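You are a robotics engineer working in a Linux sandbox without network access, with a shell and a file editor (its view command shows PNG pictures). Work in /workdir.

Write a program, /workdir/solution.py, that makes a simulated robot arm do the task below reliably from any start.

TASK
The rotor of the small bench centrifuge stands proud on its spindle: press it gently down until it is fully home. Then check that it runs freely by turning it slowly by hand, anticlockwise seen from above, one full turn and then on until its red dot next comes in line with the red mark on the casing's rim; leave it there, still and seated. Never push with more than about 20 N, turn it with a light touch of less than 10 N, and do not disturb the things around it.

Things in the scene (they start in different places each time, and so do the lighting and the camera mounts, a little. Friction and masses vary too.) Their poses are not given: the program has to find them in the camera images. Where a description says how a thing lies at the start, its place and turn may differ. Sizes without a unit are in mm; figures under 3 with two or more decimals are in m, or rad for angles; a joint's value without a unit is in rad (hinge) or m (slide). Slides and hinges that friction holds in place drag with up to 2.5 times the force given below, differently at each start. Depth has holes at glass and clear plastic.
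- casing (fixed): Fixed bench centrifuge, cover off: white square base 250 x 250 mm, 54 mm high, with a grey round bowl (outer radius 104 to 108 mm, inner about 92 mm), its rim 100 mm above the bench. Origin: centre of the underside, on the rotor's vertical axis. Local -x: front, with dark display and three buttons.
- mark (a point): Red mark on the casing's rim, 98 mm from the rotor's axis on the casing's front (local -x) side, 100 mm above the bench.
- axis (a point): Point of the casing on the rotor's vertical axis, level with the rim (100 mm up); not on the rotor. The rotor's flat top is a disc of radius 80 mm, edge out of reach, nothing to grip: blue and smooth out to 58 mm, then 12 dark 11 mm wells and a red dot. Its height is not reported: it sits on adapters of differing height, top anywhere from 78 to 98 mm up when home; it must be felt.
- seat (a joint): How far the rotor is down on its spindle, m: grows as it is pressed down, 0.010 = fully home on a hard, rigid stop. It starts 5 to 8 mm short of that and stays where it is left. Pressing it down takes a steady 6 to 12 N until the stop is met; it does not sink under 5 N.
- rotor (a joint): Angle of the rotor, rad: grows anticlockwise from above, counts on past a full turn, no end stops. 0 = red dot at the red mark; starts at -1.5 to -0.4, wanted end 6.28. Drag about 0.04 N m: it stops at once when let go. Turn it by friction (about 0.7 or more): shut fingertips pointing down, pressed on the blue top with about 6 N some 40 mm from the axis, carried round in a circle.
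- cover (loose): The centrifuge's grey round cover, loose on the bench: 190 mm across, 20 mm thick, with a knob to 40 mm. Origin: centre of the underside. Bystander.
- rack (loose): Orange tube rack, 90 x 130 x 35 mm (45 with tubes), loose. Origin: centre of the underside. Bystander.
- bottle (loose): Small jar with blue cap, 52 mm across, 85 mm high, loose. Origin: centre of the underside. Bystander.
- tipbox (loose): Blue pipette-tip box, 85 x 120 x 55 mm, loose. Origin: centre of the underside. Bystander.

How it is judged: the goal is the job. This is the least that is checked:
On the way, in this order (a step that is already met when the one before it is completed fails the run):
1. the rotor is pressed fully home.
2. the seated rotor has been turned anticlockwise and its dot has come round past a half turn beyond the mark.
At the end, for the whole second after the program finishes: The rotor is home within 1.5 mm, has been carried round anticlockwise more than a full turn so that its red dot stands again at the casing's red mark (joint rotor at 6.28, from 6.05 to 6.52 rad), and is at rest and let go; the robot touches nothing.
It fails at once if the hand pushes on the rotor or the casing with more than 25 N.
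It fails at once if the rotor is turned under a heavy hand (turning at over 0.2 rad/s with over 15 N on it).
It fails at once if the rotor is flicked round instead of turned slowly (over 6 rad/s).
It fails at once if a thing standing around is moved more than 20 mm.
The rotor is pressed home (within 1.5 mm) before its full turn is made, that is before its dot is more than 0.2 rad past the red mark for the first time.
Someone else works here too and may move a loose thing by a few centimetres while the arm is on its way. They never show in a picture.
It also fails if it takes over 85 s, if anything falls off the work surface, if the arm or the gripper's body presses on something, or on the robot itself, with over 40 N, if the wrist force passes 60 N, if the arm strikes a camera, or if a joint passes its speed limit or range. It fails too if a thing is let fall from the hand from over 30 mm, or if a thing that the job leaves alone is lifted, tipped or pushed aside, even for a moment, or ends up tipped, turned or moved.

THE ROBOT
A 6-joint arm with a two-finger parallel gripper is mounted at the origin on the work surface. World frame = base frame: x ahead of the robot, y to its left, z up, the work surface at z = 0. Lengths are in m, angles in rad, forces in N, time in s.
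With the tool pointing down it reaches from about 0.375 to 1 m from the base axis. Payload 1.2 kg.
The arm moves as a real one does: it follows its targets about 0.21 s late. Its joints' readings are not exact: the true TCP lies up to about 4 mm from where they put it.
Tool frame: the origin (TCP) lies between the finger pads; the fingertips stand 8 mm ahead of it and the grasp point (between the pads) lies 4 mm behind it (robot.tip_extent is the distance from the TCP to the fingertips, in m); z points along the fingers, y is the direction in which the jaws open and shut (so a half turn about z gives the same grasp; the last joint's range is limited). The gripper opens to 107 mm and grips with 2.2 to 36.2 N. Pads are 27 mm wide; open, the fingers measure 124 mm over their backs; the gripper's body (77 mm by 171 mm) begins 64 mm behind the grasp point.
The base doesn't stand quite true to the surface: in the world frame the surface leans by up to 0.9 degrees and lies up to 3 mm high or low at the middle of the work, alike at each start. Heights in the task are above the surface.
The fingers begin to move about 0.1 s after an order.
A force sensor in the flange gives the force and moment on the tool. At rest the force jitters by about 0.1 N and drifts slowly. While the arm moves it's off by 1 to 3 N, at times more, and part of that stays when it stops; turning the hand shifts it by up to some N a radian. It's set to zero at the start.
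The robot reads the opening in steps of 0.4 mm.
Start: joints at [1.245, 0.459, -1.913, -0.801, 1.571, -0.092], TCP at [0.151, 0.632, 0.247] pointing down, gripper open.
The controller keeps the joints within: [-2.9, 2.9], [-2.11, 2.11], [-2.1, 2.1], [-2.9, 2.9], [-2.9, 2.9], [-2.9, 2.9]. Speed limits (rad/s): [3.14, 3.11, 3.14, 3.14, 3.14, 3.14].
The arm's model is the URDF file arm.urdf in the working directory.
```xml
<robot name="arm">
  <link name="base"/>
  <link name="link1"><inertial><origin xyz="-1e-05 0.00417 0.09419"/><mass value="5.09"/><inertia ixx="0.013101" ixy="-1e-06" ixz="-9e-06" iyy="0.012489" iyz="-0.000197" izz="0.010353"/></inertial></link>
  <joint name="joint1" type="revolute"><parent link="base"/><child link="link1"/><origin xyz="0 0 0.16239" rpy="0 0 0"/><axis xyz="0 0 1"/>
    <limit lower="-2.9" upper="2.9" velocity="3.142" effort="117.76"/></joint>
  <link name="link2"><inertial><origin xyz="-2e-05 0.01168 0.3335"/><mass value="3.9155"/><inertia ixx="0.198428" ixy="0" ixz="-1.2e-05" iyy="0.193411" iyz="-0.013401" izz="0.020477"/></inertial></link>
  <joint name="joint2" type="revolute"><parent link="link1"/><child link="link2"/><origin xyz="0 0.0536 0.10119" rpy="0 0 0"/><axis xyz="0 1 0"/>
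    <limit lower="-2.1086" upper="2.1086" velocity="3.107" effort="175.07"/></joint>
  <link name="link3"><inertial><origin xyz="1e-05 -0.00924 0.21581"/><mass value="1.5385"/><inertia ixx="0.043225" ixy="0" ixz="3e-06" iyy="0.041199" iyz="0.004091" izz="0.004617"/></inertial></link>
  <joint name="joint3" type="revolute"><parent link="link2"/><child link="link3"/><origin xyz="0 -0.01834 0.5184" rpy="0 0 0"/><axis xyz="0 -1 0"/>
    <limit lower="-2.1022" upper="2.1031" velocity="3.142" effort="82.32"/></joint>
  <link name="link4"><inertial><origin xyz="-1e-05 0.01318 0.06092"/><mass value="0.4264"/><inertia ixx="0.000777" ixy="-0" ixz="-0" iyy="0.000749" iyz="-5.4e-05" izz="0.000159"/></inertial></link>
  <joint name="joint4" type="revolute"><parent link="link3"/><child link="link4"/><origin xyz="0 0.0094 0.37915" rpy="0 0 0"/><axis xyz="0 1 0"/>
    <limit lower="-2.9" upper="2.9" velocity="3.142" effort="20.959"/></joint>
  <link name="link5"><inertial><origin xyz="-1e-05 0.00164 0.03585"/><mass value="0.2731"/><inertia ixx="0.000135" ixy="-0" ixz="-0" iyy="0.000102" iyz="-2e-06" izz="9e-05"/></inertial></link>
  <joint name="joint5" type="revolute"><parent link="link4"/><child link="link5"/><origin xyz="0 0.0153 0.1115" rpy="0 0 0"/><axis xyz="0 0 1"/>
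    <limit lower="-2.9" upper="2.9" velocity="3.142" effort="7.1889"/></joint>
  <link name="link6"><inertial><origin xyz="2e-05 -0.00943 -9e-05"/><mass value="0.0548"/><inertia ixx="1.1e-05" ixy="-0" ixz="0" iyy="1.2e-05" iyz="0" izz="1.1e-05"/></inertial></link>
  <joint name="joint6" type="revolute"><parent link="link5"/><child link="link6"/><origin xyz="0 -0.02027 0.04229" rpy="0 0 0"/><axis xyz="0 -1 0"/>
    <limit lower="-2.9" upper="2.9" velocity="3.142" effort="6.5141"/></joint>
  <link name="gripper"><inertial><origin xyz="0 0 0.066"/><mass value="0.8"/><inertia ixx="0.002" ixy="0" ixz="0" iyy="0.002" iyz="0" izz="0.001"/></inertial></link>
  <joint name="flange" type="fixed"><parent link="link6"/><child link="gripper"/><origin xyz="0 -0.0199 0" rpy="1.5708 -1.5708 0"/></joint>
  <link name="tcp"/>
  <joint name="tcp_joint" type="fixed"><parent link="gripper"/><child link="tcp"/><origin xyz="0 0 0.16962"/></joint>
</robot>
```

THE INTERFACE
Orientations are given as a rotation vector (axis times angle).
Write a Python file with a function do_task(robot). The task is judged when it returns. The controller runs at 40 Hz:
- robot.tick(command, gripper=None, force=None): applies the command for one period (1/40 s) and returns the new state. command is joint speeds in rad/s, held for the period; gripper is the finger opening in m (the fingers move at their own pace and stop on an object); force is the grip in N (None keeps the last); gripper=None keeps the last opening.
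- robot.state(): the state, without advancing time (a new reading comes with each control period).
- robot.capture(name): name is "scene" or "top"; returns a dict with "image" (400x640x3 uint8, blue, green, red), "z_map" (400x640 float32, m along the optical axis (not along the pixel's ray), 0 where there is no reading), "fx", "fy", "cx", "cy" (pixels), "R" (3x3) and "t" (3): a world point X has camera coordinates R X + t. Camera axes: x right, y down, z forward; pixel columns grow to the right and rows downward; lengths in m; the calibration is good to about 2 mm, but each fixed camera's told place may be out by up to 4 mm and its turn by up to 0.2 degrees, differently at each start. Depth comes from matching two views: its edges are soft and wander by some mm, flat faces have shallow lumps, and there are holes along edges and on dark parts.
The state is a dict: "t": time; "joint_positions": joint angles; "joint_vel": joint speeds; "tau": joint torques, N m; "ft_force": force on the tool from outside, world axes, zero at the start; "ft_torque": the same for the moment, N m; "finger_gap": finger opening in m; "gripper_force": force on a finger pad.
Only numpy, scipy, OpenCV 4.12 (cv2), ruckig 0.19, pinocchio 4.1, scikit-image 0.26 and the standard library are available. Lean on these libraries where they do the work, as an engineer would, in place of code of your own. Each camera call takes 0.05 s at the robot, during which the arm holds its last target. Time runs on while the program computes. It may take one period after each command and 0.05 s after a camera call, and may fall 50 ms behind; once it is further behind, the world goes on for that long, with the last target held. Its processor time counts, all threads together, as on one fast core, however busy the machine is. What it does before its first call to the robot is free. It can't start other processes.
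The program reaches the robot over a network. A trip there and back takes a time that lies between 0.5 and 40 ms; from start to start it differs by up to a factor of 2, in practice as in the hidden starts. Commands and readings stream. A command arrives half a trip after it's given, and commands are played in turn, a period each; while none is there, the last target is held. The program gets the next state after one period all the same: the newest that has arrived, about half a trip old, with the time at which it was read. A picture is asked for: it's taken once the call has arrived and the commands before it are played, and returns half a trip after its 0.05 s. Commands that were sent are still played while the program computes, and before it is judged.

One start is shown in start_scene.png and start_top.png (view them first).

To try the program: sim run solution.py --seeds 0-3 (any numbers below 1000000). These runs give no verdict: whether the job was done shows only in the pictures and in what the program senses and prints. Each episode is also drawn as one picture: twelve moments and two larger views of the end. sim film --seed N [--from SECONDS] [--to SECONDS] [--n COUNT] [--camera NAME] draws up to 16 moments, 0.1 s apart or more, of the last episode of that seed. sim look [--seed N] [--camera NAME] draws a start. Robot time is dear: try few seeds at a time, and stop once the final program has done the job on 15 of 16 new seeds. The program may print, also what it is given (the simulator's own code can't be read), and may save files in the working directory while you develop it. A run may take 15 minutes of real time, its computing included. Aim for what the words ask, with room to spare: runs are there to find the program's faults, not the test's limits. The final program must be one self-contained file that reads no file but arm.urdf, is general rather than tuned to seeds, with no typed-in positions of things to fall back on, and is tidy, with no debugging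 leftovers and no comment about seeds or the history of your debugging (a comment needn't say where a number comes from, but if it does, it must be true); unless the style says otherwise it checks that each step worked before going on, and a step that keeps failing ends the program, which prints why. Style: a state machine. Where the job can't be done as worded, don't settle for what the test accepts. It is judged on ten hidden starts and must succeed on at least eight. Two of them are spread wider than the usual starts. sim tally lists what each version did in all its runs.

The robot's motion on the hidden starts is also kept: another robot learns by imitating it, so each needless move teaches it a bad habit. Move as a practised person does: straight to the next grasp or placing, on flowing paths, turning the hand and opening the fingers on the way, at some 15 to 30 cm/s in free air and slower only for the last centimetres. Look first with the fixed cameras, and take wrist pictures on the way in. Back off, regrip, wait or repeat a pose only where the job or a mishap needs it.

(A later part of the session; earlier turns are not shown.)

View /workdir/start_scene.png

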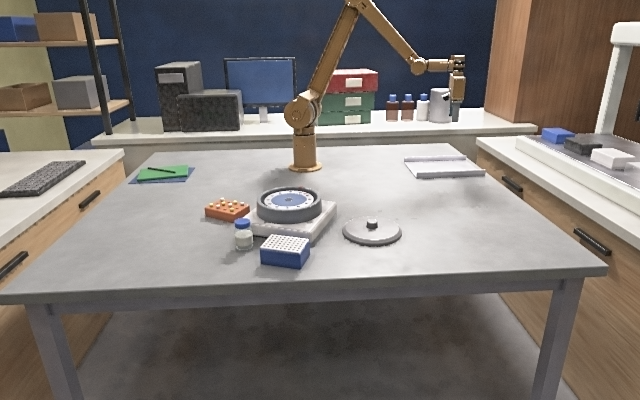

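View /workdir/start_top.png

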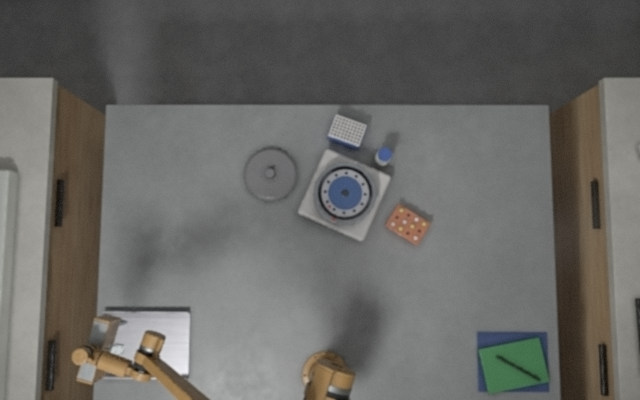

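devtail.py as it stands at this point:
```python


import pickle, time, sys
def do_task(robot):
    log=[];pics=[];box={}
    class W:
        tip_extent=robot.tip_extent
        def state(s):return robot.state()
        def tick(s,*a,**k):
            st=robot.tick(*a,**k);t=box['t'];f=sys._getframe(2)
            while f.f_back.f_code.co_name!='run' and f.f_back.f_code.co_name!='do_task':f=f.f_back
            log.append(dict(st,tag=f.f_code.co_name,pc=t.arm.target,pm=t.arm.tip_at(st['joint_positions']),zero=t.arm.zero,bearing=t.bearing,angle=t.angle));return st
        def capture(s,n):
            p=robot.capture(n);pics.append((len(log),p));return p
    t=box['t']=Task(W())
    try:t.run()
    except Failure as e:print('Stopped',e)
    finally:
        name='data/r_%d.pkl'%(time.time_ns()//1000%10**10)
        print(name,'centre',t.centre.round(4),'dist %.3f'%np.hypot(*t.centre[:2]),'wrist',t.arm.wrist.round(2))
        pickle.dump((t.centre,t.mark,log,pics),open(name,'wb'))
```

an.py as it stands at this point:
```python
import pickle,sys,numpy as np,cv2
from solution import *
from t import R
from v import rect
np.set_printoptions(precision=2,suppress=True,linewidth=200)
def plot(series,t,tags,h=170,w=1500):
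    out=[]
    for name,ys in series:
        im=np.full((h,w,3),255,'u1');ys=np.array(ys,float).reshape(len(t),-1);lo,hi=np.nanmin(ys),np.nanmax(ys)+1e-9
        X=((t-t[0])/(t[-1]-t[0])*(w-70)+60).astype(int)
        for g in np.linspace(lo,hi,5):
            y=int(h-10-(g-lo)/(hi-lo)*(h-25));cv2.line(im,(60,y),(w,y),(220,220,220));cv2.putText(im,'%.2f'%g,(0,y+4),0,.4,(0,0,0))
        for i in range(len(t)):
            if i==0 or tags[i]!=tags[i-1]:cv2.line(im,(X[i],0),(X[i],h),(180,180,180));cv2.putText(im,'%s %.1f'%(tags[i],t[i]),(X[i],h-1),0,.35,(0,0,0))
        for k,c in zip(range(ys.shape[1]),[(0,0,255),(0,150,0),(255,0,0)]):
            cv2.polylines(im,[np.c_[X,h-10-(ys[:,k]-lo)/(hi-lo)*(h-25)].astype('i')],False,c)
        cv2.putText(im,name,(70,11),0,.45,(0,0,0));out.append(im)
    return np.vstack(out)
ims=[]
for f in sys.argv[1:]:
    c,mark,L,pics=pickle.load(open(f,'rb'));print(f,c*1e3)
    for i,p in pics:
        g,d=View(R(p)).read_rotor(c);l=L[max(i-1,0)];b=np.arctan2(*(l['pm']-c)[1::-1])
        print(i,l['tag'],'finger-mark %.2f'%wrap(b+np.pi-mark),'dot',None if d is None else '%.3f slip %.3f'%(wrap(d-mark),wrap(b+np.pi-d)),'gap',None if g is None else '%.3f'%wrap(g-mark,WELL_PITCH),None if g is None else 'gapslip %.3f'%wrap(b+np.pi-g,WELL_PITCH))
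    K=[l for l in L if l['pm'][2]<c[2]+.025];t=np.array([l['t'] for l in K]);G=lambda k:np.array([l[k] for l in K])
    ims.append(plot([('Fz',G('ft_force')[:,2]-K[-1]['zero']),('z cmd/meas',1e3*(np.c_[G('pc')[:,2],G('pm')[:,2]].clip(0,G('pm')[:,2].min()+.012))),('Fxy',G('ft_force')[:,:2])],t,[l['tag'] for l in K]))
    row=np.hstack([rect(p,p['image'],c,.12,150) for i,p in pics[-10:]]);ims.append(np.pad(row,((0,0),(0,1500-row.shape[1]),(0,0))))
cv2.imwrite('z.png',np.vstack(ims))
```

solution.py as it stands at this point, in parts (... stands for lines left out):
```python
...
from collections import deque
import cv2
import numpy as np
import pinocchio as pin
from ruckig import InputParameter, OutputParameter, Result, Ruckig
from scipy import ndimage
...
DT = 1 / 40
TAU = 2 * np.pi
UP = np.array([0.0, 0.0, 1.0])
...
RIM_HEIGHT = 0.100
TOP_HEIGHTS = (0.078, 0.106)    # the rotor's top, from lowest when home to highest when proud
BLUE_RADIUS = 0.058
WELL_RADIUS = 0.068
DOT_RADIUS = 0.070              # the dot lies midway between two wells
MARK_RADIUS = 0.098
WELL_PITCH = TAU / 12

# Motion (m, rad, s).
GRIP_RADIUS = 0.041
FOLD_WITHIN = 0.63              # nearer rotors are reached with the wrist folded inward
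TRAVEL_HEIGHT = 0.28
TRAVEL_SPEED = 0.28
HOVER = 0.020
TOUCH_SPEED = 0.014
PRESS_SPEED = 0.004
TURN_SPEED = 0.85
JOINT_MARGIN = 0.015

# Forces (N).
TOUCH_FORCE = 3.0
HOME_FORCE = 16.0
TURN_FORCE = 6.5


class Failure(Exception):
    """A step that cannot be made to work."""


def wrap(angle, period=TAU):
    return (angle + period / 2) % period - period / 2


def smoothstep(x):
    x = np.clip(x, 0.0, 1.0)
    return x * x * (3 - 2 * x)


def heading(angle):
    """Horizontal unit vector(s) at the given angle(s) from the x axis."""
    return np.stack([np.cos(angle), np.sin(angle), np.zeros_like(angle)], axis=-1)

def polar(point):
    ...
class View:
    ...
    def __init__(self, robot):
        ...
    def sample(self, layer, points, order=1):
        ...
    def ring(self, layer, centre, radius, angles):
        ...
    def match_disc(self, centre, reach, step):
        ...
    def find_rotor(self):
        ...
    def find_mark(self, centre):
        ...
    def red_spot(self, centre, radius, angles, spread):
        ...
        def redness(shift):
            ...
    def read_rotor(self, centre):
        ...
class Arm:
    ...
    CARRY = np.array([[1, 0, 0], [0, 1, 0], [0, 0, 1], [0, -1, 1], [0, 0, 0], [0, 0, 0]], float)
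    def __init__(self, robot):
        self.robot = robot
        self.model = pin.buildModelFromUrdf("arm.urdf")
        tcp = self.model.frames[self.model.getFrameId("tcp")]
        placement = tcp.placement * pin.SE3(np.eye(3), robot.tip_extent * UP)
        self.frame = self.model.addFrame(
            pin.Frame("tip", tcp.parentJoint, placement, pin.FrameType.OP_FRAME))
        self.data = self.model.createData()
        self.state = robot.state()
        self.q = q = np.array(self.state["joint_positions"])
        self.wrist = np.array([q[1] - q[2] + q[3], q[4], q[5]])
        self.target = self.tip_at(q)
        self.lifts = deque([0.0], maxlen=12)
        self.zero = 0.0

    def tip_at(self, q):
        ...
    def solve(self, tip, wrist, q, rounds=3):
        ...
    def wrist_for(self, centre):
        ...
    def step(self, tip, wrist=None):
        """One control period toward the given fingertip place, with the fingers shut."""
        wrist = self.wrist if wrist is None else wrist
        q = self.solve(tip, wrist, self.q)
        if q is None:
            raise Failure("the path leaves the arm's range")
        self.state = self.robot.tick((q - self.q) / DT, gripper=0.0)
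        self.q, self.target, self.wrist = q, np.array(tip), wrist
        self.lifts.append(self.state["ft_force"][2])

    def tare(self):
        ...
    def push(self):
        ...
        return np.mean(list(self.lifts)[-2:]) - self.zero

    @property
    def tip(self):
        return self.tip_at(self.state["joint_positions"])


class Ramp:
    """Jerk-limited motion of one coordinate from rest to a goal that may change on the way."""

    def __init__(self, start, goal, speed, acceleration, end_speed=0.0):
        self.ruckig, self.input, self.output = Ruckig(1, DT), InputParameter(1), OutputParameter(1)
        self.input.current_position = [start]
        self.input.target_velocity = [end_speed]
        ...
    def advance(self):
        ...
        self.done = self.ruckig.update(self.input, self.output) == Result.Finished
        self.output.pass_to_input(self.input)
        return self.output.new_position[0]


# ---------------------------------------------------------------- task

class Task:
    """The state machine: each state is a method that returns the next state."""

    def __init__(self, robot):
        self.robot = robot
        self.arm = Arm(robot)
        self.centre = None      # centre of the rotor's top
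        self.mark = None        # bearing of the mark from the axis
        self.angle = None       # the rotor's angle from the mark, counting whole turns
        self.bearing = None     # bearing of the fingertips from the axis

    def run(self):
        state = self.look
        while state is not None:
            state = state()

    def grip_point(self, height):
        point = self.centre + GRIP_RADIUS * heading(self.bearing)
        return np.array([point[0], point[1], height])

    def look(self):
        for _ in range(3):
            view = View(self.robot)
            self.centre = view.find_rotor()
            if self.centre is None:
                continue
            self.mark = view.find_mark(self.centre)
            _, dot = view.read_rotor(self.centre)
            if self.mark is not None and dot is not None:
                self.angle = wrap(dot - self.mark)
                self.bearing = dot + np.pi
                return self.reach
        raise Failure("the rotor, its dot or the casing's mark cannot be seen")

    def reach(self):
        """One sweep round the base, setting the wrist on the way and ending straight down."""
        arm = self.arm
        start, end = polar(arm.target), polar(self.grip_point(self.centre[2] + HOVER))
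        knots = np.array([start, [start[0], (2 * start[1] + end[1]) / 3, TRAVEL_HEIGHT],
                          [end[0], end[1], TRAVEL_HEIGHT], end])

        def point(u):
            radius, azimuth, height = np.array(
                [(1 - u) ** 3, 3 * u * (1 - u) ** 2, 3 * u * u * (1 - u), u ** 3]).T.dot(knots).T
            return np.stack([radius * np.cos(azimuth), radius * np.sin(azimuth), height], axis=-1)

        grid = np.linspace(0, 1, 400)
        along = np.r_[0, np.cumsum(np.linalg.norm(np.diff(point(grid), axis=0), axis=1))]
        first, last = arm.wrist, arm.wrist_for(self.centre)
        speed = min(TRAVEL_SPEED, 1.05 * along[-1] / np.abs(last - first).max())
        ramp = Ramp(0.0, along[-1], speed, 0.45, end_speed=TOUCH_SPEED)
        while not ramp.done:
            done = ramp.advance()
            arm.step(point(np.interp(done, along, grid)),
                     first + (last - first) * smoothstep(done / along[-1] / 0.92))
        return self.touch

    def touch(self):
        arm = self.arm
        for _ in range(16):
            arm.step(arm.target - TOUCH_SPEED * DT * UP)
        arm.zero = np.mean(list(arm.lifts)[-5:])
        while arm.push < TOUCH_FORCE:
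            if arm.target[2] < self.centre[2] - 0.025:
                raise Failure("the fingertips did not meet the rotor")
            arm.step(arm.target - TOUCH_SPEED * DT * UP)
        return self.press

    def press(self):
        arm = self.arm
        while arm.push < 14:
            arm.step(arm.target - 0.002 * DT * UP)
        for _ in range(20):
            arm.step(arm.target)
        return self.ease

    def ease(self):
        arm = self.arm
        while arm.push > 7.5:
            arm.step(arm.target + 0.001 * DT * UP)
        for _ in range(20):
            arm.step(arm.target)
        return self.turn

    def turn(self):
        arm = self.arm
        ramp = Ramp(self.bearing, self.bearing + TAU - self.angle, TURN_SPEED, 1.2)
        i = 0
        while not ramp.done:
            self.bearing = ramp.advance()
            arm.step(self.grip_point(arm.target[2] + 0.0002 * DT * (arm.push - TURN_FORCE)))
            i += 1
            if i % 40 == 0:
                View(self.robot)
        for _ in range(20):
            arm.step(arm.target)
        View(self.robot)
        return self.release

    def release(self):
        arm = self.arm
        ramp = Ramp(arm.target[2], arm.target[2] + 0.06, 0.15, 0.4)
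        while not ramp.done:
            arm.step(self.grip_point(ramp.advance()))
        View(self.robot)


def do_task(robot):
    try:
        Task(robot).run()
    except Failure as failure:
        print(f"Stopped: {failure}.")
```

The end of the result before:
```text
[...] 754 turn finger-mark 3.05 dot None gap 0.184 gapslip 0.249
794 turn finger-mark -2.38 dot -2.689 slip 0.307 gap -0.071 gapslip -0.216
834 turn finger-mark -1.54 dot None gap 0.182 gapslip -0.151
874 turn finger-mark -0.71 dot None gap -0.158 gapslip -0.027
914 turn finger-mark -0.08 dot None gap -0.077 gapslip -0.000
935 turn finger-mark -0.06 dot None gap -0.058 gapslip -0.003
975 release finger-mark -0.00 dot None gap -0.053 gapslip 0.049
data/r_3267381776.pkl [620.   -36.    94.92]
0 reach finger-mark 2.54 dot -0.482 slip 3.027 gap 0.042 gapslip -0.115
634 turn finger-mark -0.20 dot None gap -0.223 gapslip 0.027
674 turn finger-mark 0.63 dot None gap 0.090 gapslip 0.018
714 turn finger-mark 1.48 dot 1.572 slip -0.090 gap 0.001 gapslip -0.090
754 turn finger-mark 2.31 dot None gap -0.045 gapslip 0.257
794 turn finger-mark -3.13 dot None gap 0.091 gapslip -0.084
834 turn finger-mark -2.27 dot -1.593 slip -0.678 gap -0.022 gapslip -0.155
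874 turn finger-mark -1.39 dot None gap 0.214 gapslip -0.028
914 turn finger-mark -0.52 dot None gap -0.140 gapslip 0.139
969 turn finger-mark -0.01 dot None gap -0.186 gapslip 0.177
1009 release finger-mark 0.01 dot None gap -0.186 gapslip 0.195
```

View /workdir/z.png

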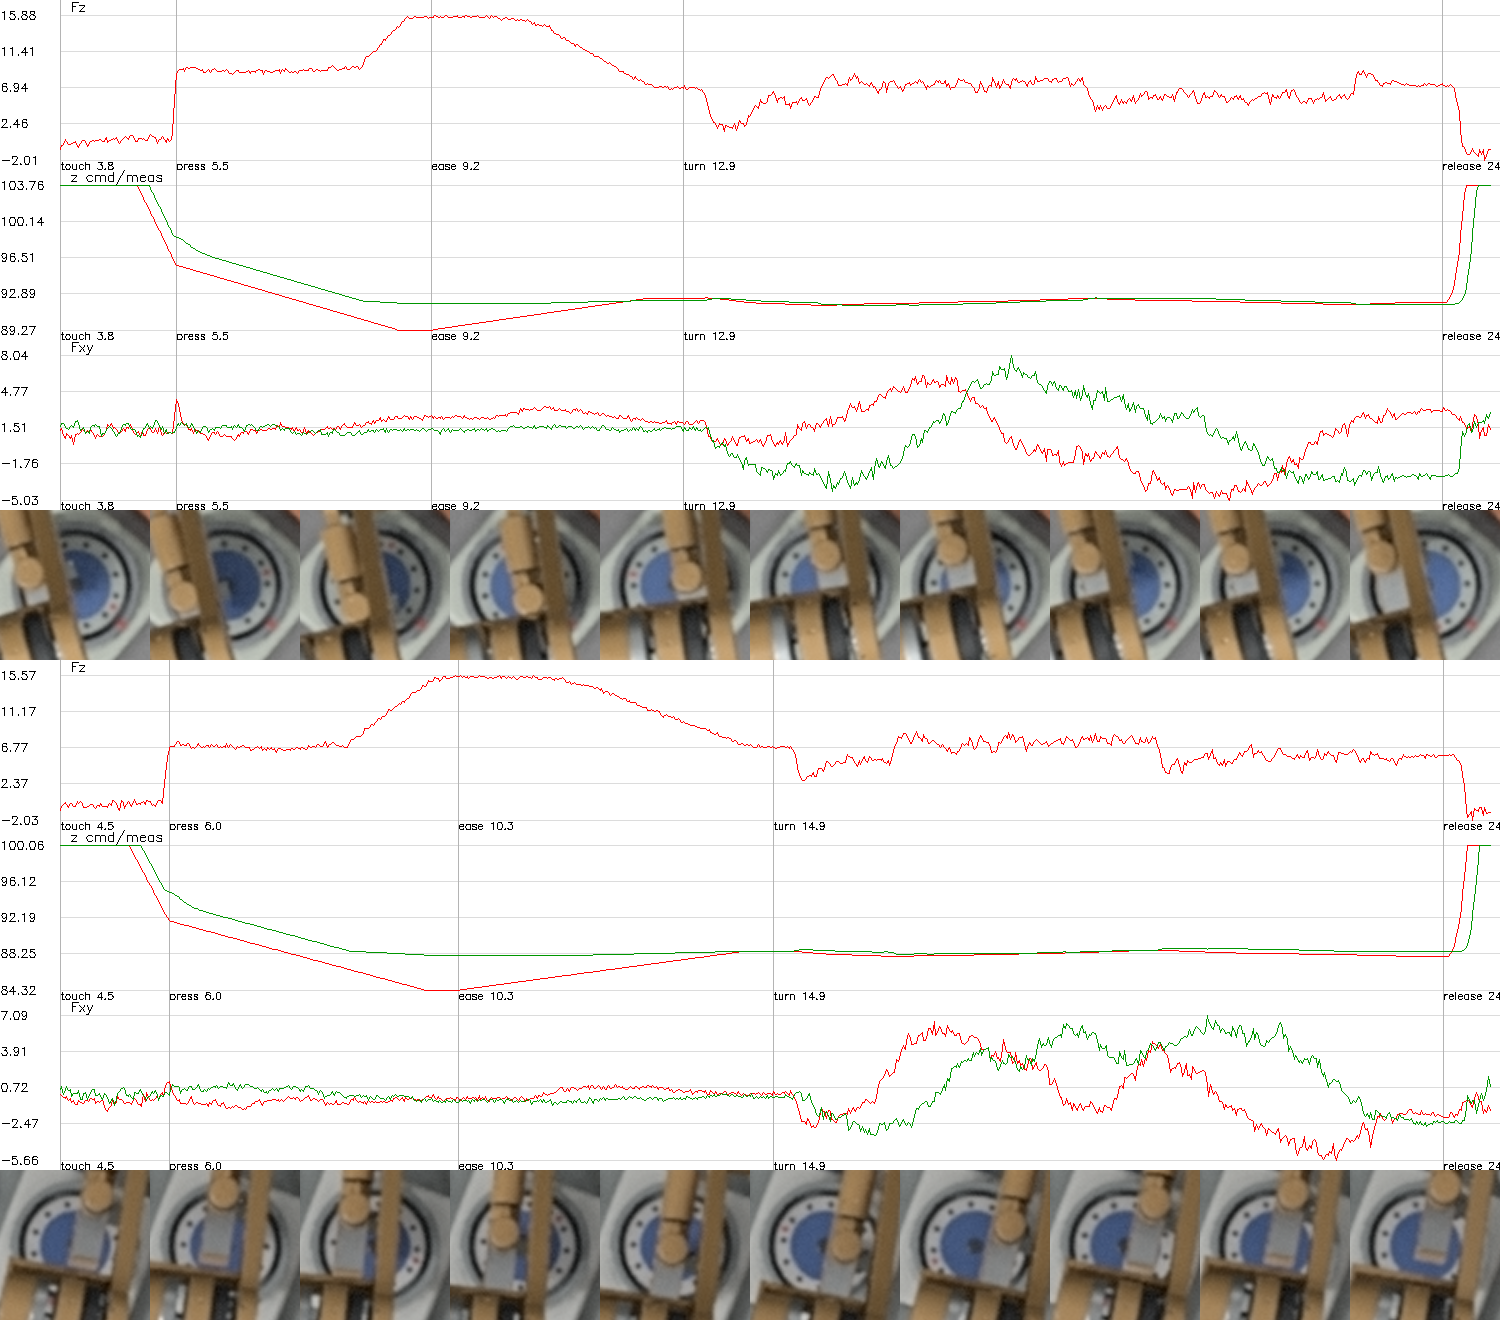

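```bash
cd /workdir; cat > b.py <<'E'
import pickle,sys,numpy as np,cv2
from solution import *
exec(open('an.py').read().split('ims=[]')[0])
ims=[]
for f in sys.argv[1:]:
    c,mark,L,pics=pickle.load(open(f,'rb'))
    K=[l for l in L if l['pm'][2]<c[2]+.025];t=np.array([l['t'] for l in K]);G=lambda k:np.array([l[k] for l in K]);tag=G('tag')
    i0=np.where(tag=='touch')[0][20:40];F=G('ft_force')-G('ft_force')[i0].mean(0);M=G('ft_torque')-G('ft_torque')[i0].mean(0)
    d=G('pm')-c;b=np.arctan2(d[:,1],d[:,0]);er=heading(b);et=heading(b+np.pi/2)
    Fm=np.c_[-M[:,1],M[:,0],0*t]/.178
    m=tag=='turn'
    print('Mx~Fy,Fz',np.linalg.lstsq(F[:,1:],M[:,0],rcond=None)[0]*1e3,'My~Fx,Fz',np.linalg.lstsq(F[:,::2],M[:,1],rcond=None)[0]*1e3,'Mz~Fx,Fy,1',np.linalg.lstsq(np.c_[F[m,:2],t[m]*0+1],M[m,2],rcond=None)[0]*1e3)
    ims.append(plot([('Fr Ft',np.c_[(F*er).sum(1),(F*et).sum(1)]),('Fr Ft from M',np.c_[(Fm*er).sum(1),(Fm*et).sum(1)]),('M',M),('qd123',G('joint_vel')[:,:3].clip(-.05,.05)),('r meas, cos b',np.c_[1e3*np.hypot(d[:,0],d[:,1]),41+np.cos(b)])],t,tag,h=140))
cv2.imwrite('z.png',np.vstack(ims))
E
python3 b.py data/r_*
```

View /workdir/z.png

View /workdir/pics/film_13_0.png

```text
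Mx~Fy,Fz [185.06  -2.03] My~Fx,Fz [-167.69    5.21] Mz~Fx,Fy,1 [ 1.49 -0.24 36.86]
Mx~Fy,Fz [160.76   3.11] My~Fx,Fz [-190.01    7.23] Mz~Fx,Fy,1 [ 3.68 -1.06 47.25]
```

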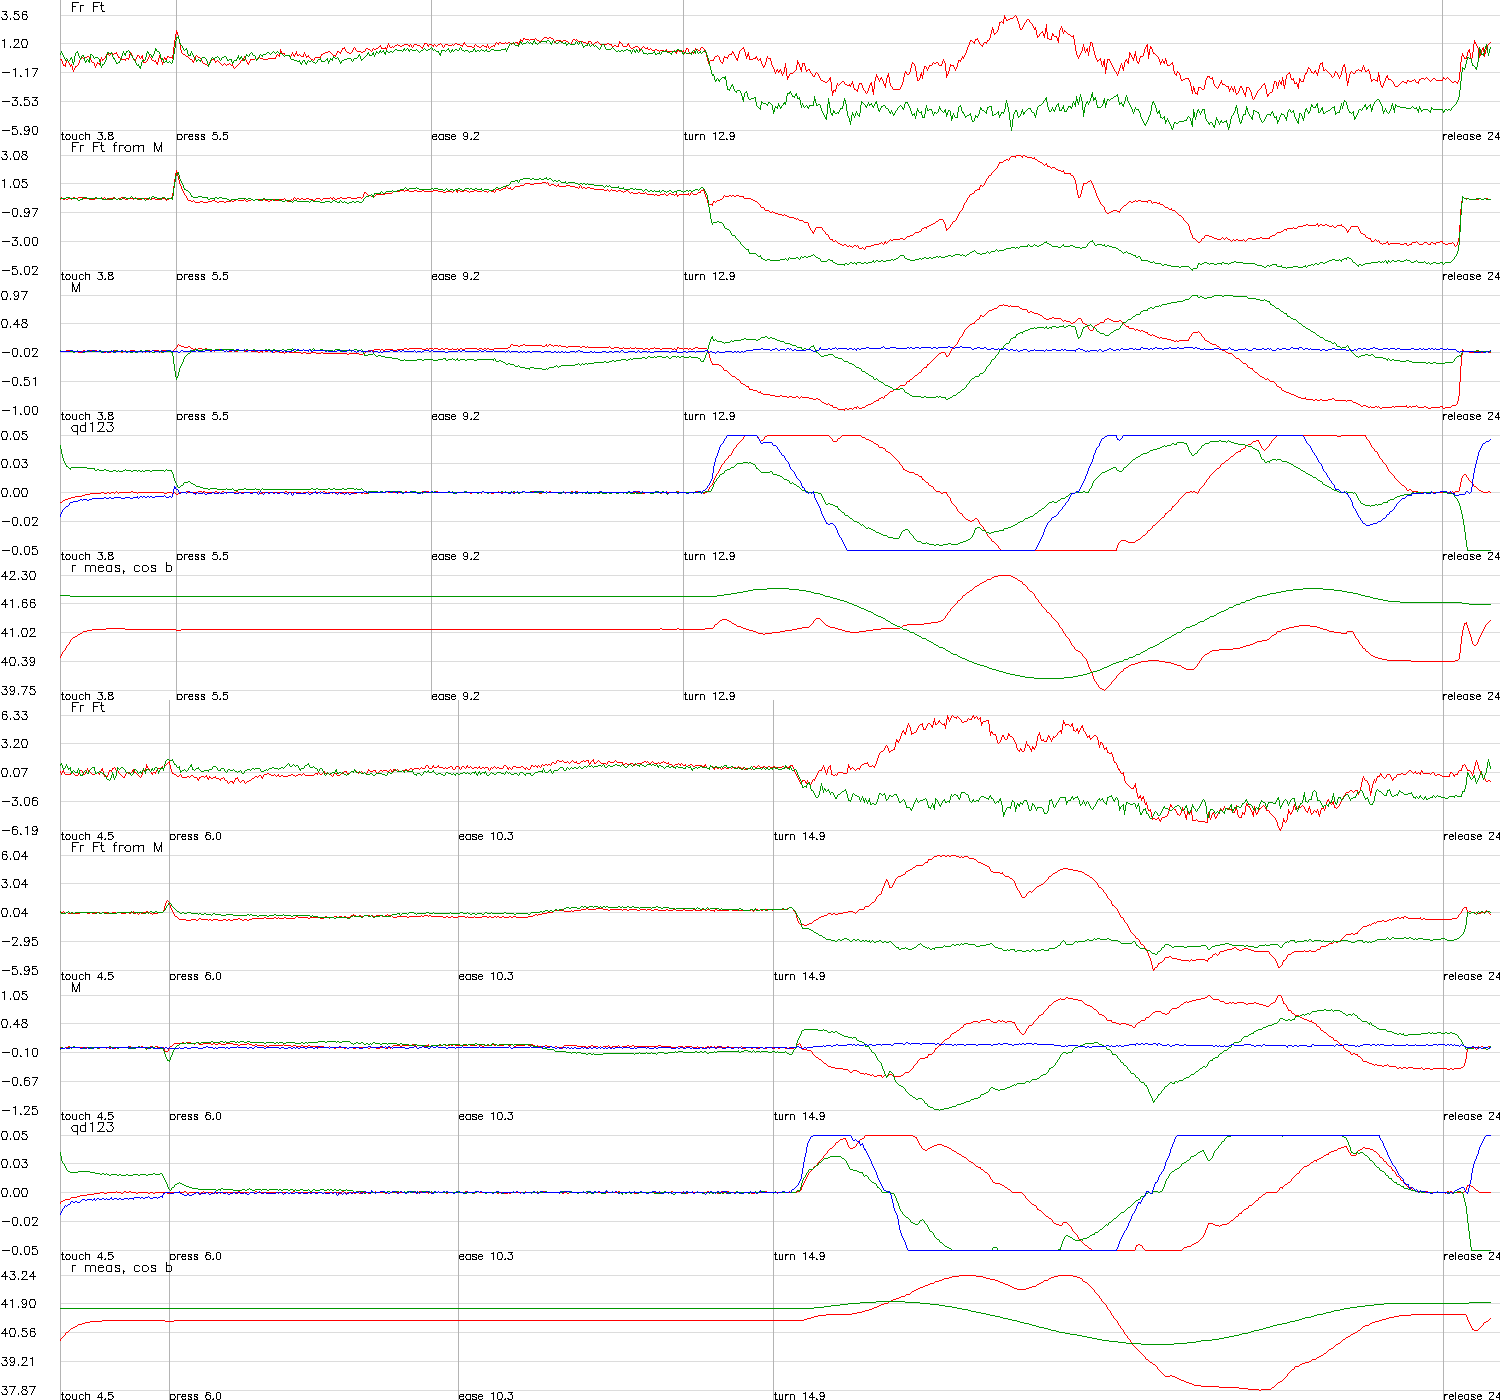

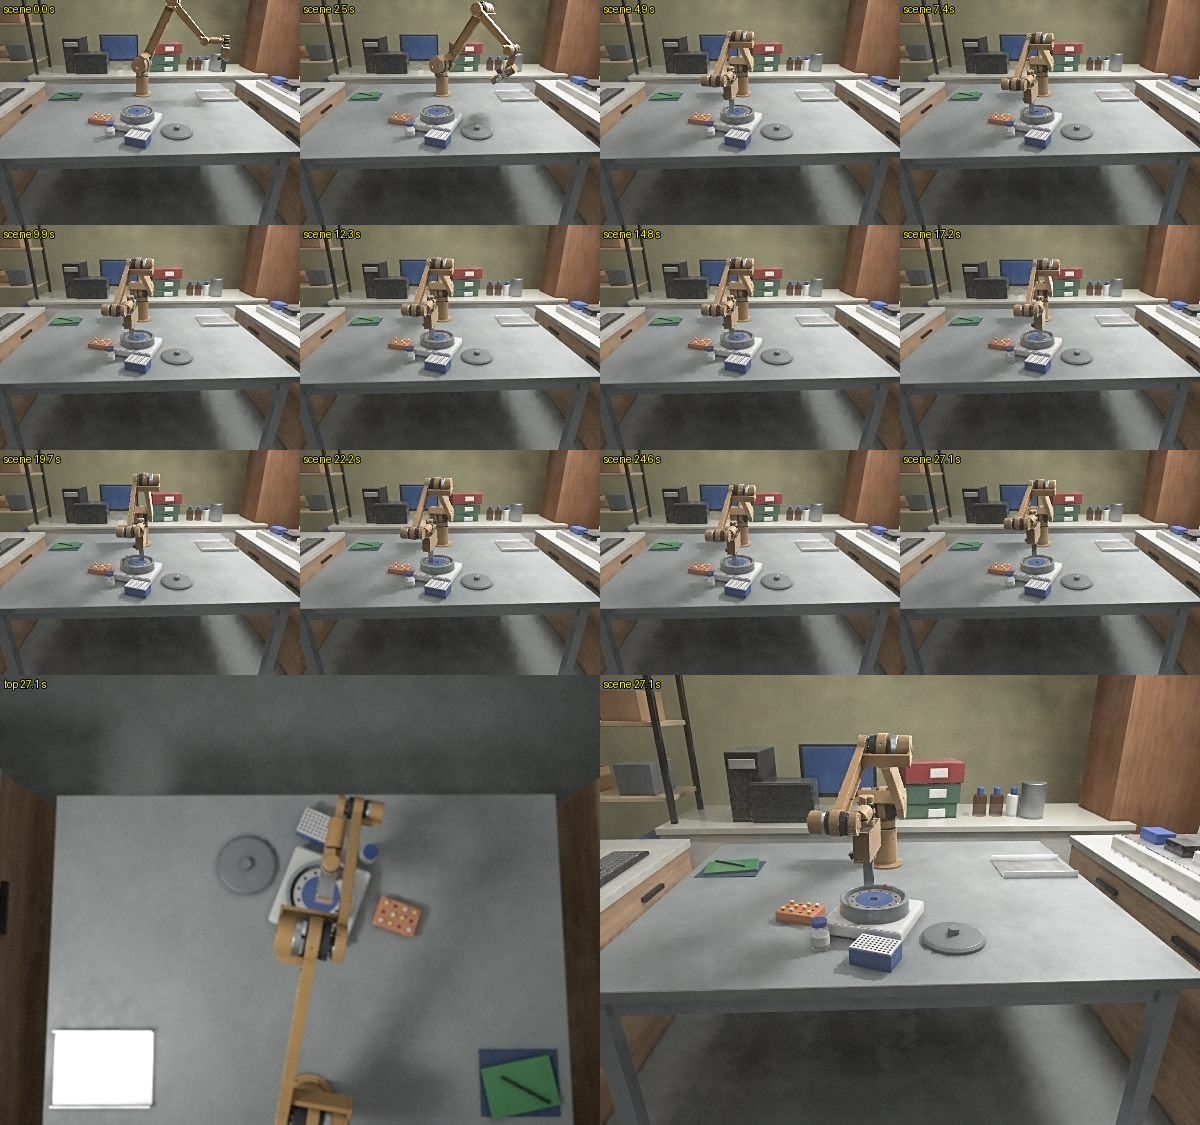

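```bash
cd /workdir; python3 - <<'E'
s=open('solution.py').read()
a=s.index('# Motion (m, rad, s).');b=s.index('class Failure')
s=s[:a]+'''# Motion (m, rad, s).
GRIP_RADIUS = 0.041
FOLD_WITHIN = 0.63              # nearer rotors are reached with the wrist folded inward
JOINT_MARGIN = 0.015
TRAVEL_HEIGHT = 0.28
TRAVEL_SPEED = 0.28
HOVER = 0.019                   # above the top as the camera sees it
TOUCH_SPEED = 0.018             # the proud rotor gives way, the seated one does not
SEATED_HOVER = 0.005            # above the top as it was felt
SEATED_TOUCH_SPEED = 0.004
PRESS_SPEED = 0.005
TURN_SPEED = 0.8
LOOK_SPACING = 1.1              # the rotor slips by less than half a well pitch over this
LAST_LOOK = 0.55
AIM_TOLERANCE = 0.12
ATTEMPTS = 3

# Forces (N), and how the hand gives way to them.
TOUCH_FORCE = 4.0
HOME_FORCE = 16.5
TURN_FORCE = 6.0
MAX_FORCE = 21.0
PUSH_GAIN = 0.0006              # m/s per N
CENTRING_GAINS = (0.0005, 0.0015)   # m per N and rad turned: along the radius, and across it
MAX_CENTRING = 0.02


'''+s[b:]
s=s.replace('''        self.lifts = deque([0.0], maxlen=12)
        self.zero = 0.0
''','''        self.wrenches = deque(maxlen=16)
        self.zero = np.zeros(6)
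''')
a=s.index('        self.lifts.append');b=s.index('class Ramp')
s=s[:a]+'''        self.wrenches.append(np.r_[self.state["ft_force"], self.state["ft_torque"]])

    def sweep(self, knots, wrist, end_speed=0.0):
        """Follow a cubic Bezier curve in (distance, azimuth, height), setting the wrist on the way."""
        knots = np.vstack([polar(self.target), knots])

        def point(u):
            weights = np.stack([(1 - u) ** 3, 3 * u * (1 - u) ** 2, 3 * u * u * (1 - u), u ** 3], axis=-1)
            distance, azimuth, height = (weights @ knots).T
            return np.stack([distance * np.cos(azimuth), distance * np.sin(azimuth), height], axis=-1)

        grid = np.linspace(0, 1, 400)
        along = np.r_[0, np.cumsum(np.linalg.norm(np.diff(point(grid), axis=0), axis=1))]
        first, change = self.wrist, wrist - self.wrist
        speed = min(TRAVEL_SPEED, along[-1] / max(np.abs(change).max(), 0.1))
        ramp = Ramp(0.0, along[-1], speed, 0.45, end_speed)
        while not ramp.done:
            done = ramp.advance()
            self.step(point(np.interp(done, along, grid)),
                      first + change * smoothstep(done / along[-1] / 0.92))

    def hold(self, seconds):
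        for _ in range(round(seconds / DT)):
            self.step(self.target)

    def tare(self, readings):
        """Zero the force sensor on a slice of its latest readings."""
        self.zero = np.array(self.wrenches)[readings].mean(axis=0)

    @property
    def tip(self):
        return self.tip_at(self.state["joint_positions"])

    @property
    def push(self):
        """How hard the fingertips bear down."""
        return (self.wrenches[-1][2] + self.wrenches[-2][2]) / 2 - self.zero[2]

    @property
    def side_force(self):
        """Level force on the fingertips, from the moment, which is far cleaner than the force."""
        lever = self.tip - self.data.oMf[self.model.getFrameId("gripper")].translation
        moment = self.wrenches[-1][3:] - self.zero[3:]
        return np.array([lever[0] * self.push + moment[1],
                         lever[1] * self.push - moment[0], 0.0]) / lever[2]


'''+s[b:]
a=s.index('class Task');b=s.index('def do_task')
s=s[:a]+'''class Task:
    """The state machine: each state is a method that returns the next state."""

    def __init__(self, robot):
        self.robot = robot
        self.arm = Arm(robot)
        self.centre = None          # centre of the rotor's top, as the camera sees it
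        self.shift = np.zeros(3)    # from there to the axis as the hand feels it
        self.mark = None            # bearing of the mark from the axis
        self.angle = None           # the rotor's angle from the mark, counting whole turns
        self.bearing = None         # bearing from the axis that the fingertips are sent to
        self.seated_height = None   # of the fingertips on the rotor, once it is home
        self.attempts = 0

    def run(self):
        state = self.look
        while state is not None:
            try:
                state = state()
            except Failure as failure:
                print(f"Stopped in {state.__name__.upper()}: {failure}.")
                if state in (self.touch, self.press, self.ease, self.turn):
                    self.withdraw()
                return

    # States

    def look(self):
        for _ in range(ATTEMPTS):
            view = View(self.robot)
            self.centre = view.find_rotor()
            if self.centre is None:
                continue
            self.mark = view.find_mark(self.centre)
            _, dot = view.read_rotor(self.centre)
            if self.mark is not None and dot is not None:
                self.angle = wrap(dot - self.mark)
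                return self.reach
        raise Failure("the rotor, its dot or the casing's mark cannot be seen")

    def reach(self):
        """One sweep round the base that ends straight down, opposite the dot."""
        arm = self.arm
        self.bearing = self.mark + self.angle + np.pi
        if self.seated_height is None:
            hover, cruise = self.centre[2] + HOVER, TRAVEL_HEIGHT
        else:
            hover, cruise = self.seated_height + SEATED_HOVER, arm.target[2]
        start, end = polar(arm.target), polar(self.grip_point(hover))
        arm.sweep([[start[0], (2 * start[1] + end[1]) / 3, cruise], [end[0], end[1], cruise], end],
                  arm.wrist_for(self.centre), self.touch_speed)
        return self.touch

    def touch(self):
        """Feel for the top, zeroing the force sensor in the steady descent."""
        arm = self.arm
        sink = self.touch_speed * DT * UP
        for _ in range(16):
            arm.step(arm.target - sink)
        arm.tare(slice(-5, None))
        while arm.push < TOUCH_FORCE:
            if arm.target[2] < self.centre[2] - 0.025:
                raise Failure("the fingertips did not meet the rotor")
            arm.step(arm.target - sink)
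        if self.seated_height is not None:
            return self.ease
        arm.tare(slice(0, 10))
        return self.press

    def press(self):
        """Bear down until the rotor stands still under more than it takes to slide it."""
        arm = self.arm
        start = arm.tip[2]
        heights = deque(maxlen=10)
        for _ in range(round(12 / DT)):
            self.bear_down(HOME_FORCE)
            heights.append(arm.tip[2])
            still = len(heights) == heights.maxlen and np.ptp(heights) < 0.0002
            if still and arm.push > HOME_FORCE - 1.5:
                travel = start - arm.tip[2]
                if travel < 0.003:
                    raise Failure(f"the rotor stuck after {1000 * travel:.1f} mm")
                self.centre[2] -= travel
                self.seated_height = arm.tip[2]
                return self.ease
        raise Failure("the rotor did not come to its stop")

    def ease(self):
        for _ in range(round(5 / DT)):
            self.bear_down(TURN_FORCE)
            if abs(self.arm.push - TURN_FORCE) < 1.5:
                return self.turn
        raise Failure("the push did not settle to a light touch")

    def turn(self):
        """Carry the rotor round to the mark, correcting the goal from pictures on the way."""
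        self.attempts += 1
        to_go = TAU - self.angle
        ramp = Ramp(self.bearing, self.bearing + to_go, TURN_SPEED, 1.2)
        limit = ramp.goal + np.pi
        lead = self.bearing - self.angle    # of the fingertips over the rotor; changes by slip
        looks = list(np.arange(LAST_LOOK, to_go - LAST_LOOK, LOOK_SPACING))
        while not ramp.done:
            previous, self.bearing = self.bearing, ramp.advance()
            self.recentre(self.bearing - previous)
            self.bear_down(TURN_FORCE)
            if looks and ramp.goal - self.bearing < looks[-1]:
                looks.pop()
                view = View(self.robot)
                bearing = self.felt_bearing()
                self.angle = bearing - lead
                self.track(view)
                lead = bearing - self.angle
                ramp.goal = lead + TAU
                if ramp.goal > limit:
                    raise Failure("the rotor does not follow the fingertips, so it does not run freely")
        for _ in range(round(0.25 / DT)):
            self.bear_down(TURN_FORCE)
        self.angle = self.felt_bearing() - lead
        return self.release

    def release(self):
        self.withdraw()
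        return self.check

    def check(self):
        """With the arm out of the way, see that the dot stands at the mark."""
        if not any(self.track(View(self.robot)) for _ in range(ATTEMPTS)):
            raise Failure("the dot cannot be seen, so its place is not confirmed")
        error = self.angle - TAU
        if abs(error) < AIM_TOLERANCE:
            print(f"Done: rotor home and turned, dot {error:+.2f} rad from the mark.")
            return None
        if self.attempts >= ATTEMPTS:
            raise Failure(f"the dot is still {error:+.2f} rad from the mark")
        return self.reach

    # Helpers

    @property
    def touch_speed(self):
        return TOUCH_SPEED if self.seated_height is None else SEATED_TOUCH_SPEED

    def grip_point(self, height):
        x, y, _ = self.centre + self.shift + GRIP_RADIUS * heading(self.bearing)
        return np.array([x, y, height])

    def felt_bearing(self):
        """Where the fingertips are on the circle; they trail their target."""
        offset = self.arm.tip - self.centre - self.shift
        return self.bearing + wrap(polar(offset)[1] - self.bearing)

    def bear_down(self, force):
        """One control period at the grip point, rising or sinking toward the given push."""
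        arm = self.arm
        if arm.push > MAX_FORCE:
            raise Failure(f"the push rose to {arm.push:.0f} N")
        if arm.target[2] < self.centre[2] - 0.035:
            raise Failure("the fingertips have lost the rotor")
        speed = np.clip(PUSH_GAIN * (arm.push - force), -PRESS_SPEED, PRESS_SPEED)
        arm.step(self.grip_point(arm.target[2] + speed * DT))

    def recentre(self, turned):
        """Move the circle onto the true axis: an off-centre one drags the fingertips radially."""
        outward, forward = heading(self.bearing), heading(self.bearing + np.pi / 2)
        drag = self.arm.side_force @ outward
        along, across = CENTRING_GAINS
        self.shift += drag * (along * abs(turned) * outward + across * turned * forward)
        self.shift *= MAX_CENTRING / max(np.linalg.norm(self.shift), MAX_CENTRING)

    def track(self, view):
        """Correct the rotor's angle by its dot, or else by its wells; True if the dot was seen."""
        gap, dot = view.read_rotor(self.centre)
        if dot is not None:
            self.angle += wrap(dot - self.mark - self.angle)
        elif gap is not None:
            self.angle += wrap(gap - self.mark - self.angle, WELL_PITCH)
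        return dot is not None

    def withdraw(self):
        """Lift off straight up and swing aside, away from the mark, to clear the camera's view."""
        distance, azimuth, height = polar(self.arm.target)
        aside = azimuth - np.copysign(0.22 / distance, np.sin(self.mark - polar(self.centre)[1]))
        top = height + 0.11
        self.arm.sweep([[distance, azimuth, top], [distance, azimuth, top], [distance, aside, top]],
                       self.arm.wrist)
        self.arm.hold(0.2)


def do_task(robot):
    Task(robot).run()
'''
open('solution.py','w').write(s)
d=open('devtail.py').read()
d=d.replace("zero=t.arm.zero,","zero=t.arm.zero[2],zero6=t.arm.zero,qc=t.arm.q,shift=t.shift.copy(),side=t.arm.side_force if len(t.arm.wrenches)>2 else np.zeros(3),")
d=d.replace("'wrist',t.arm.wrist.round(2))","'wrist',t.arm.wrist.round(2),'shift',(t.shift*1e3).round(1),'attempts',t.attempts)")
open('devtail.py','w').write(d)
d=open('an.py').read()
d=d.replace("(l['pm']-c)","(l['pm']-c-l['shift'])").replace("('Fxy',G('ft_force')[:,:2])","('Fr Ft',np.c_[(G('side')*heading(G('bearing'))).sum(1),(G('side')*heading(G('bearing')+np.pi/2)).sum(1)]),('shift',1e3*G('shift')[:,:2])").replace("h=170","h=110")
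d=d.replace("K=[l for l in L if l['pm'][2]<c[2]+.025]","K=[l for l in L if l['tag']!='reach' and l['pm'][2]<c[2]+.02]")
open('an.py','w').write(d)
E
cat > go.sh <<'E'
mkdir -p old; mv data/r_* old/ 2>/dev/null; cat solution.py devtail.py > dev.py; sim run dev.py --seeds $1
E
sh go.sh 0-2; python3 an.py data/r_*
```

View /workdir/z.png

```text
seed 0: ran (21.18 s)
  peaks (forces smoothed over 0.04 s; joint_speed as a share of its limit): {'wrist_N': 15.39, 'joint_speed': 0.56}
  printed:
    Done: rotor home and turned, dot -0.08 rad from the mark.
    data/r_3418930997.pkl centre [ 0.62  -0.036  0.088] dist 0.621 wrist [ 4.71 -1.57  1.57] shift [-8.5  8.1  0. ] attempts 1
seed 1: ran (22.68 s)
  peaks (forces smoothed over 0.04 s; joint_speed as a share of its limit): {'wrist_N': 16.27, 'joint_speed': 0.6}
  printed:
    Done: rotor home and turned, dot -0.08 rad from the mark.
    data/r_3419428879.pkl centre [0.476  0.172  0.0936] dist 0.506 wrist [ 4.71 -1.57  1.57] shift [-3.3 -9.6  0. ] attempts 1
seed 2: ran (16.6 s)
  peaks (forces smoothed over 0.04 s; joint_speed as a share of its limit): {'wrist_N': 19.41, 'joint_speed': 0.24}
  printed:
    Stopped in TURN: the path leaves the arm's range.
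    data/r_3415853341.pkl centre [ 0.65   -0.029   0.0872] dist 0.651 wrist [1.63 1.57 1.57] shift [-13.    7.2   0. ] attempts 1
seed 0 drawn, picture: /workdir/pics/film_16_0.png
seed 1 drawn, picture: /workdir/pics/film_16_1.png
seed 2 drawn, picture: /workdir/pics/film_16_2.png
3 run
data/r_3415853341.pkl [650.   -29.    87.16]
0 reach finger-mark 2.36 dot -0.780 slip 3.140 gap -0.257 gapslip -0.002
411 turn finger-mark 0.06 dot None gap -0.188 gapslip 0.252
478 turn finger-mark 1.33 dot 1.114 slip 0.217 gap 0.067 gapslip 0.217
data/r_3418930997.pkl [620.   -36.    88.03]
0 reach finger-mark 2.54 dot -0.482 slip 3.027 gap 0.042 gapslip -0.115
393 turn finger-mark 0.07 dot None gap 0.021 gapslip 0.053
450 turn finger-mark 1.19 dot 1.311 slip -0.117 gap -0.260 gapslip -0.117
497 turn finger-mark 2.12 dot 2.378 slip -0.254 gap -0.240 gapslip -0.254
545 turn finger-mark 3.08 dot None gap -0.079 gapslip 0.017
587 turn finger-mark -2.30 dot -1.863 slip -0.439 gap 0.231 gapslip 0.085
646 turn finger-mark -1.15 dot None gap -0.089 gapslip -0.015
779 release finger-mark -1.34 dot -0.077 slip -1.261 gap -0.077 gapslip -0.214
data/r_3419428879.pkl [476.   172.    93.63]
0 reach finger-mark 1.32 dot -1.465 slip 2.783 gap 0.105 gapslip 0.165
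346 turn finger-mark -1.02 dot None gap None None
401 turn finger-mark 0.07 dot None gap -0.138 gapslip 0.203
466 turn finger-mark 1.34 dot 1.179 slip 0.156 gap 0.132 gapslip 0.156
519 turn finger-mark 2.40 dot None gap -0.179 gapslip -0.040
564 turn finger-mark -2.95 dot -3.097 slip 0.149 gap 0.045 gapslip 0.149
628 turn finger-mark -1.68 dot None gap 0.109 gapslip -0.217
691 turn finger-mark -0.47 dot None gap 0.135 gapslip -0.079
837 release finger-mark 1.18 dot -0.079 slip 1.258 gap -0.079 gapslip 0.211
```

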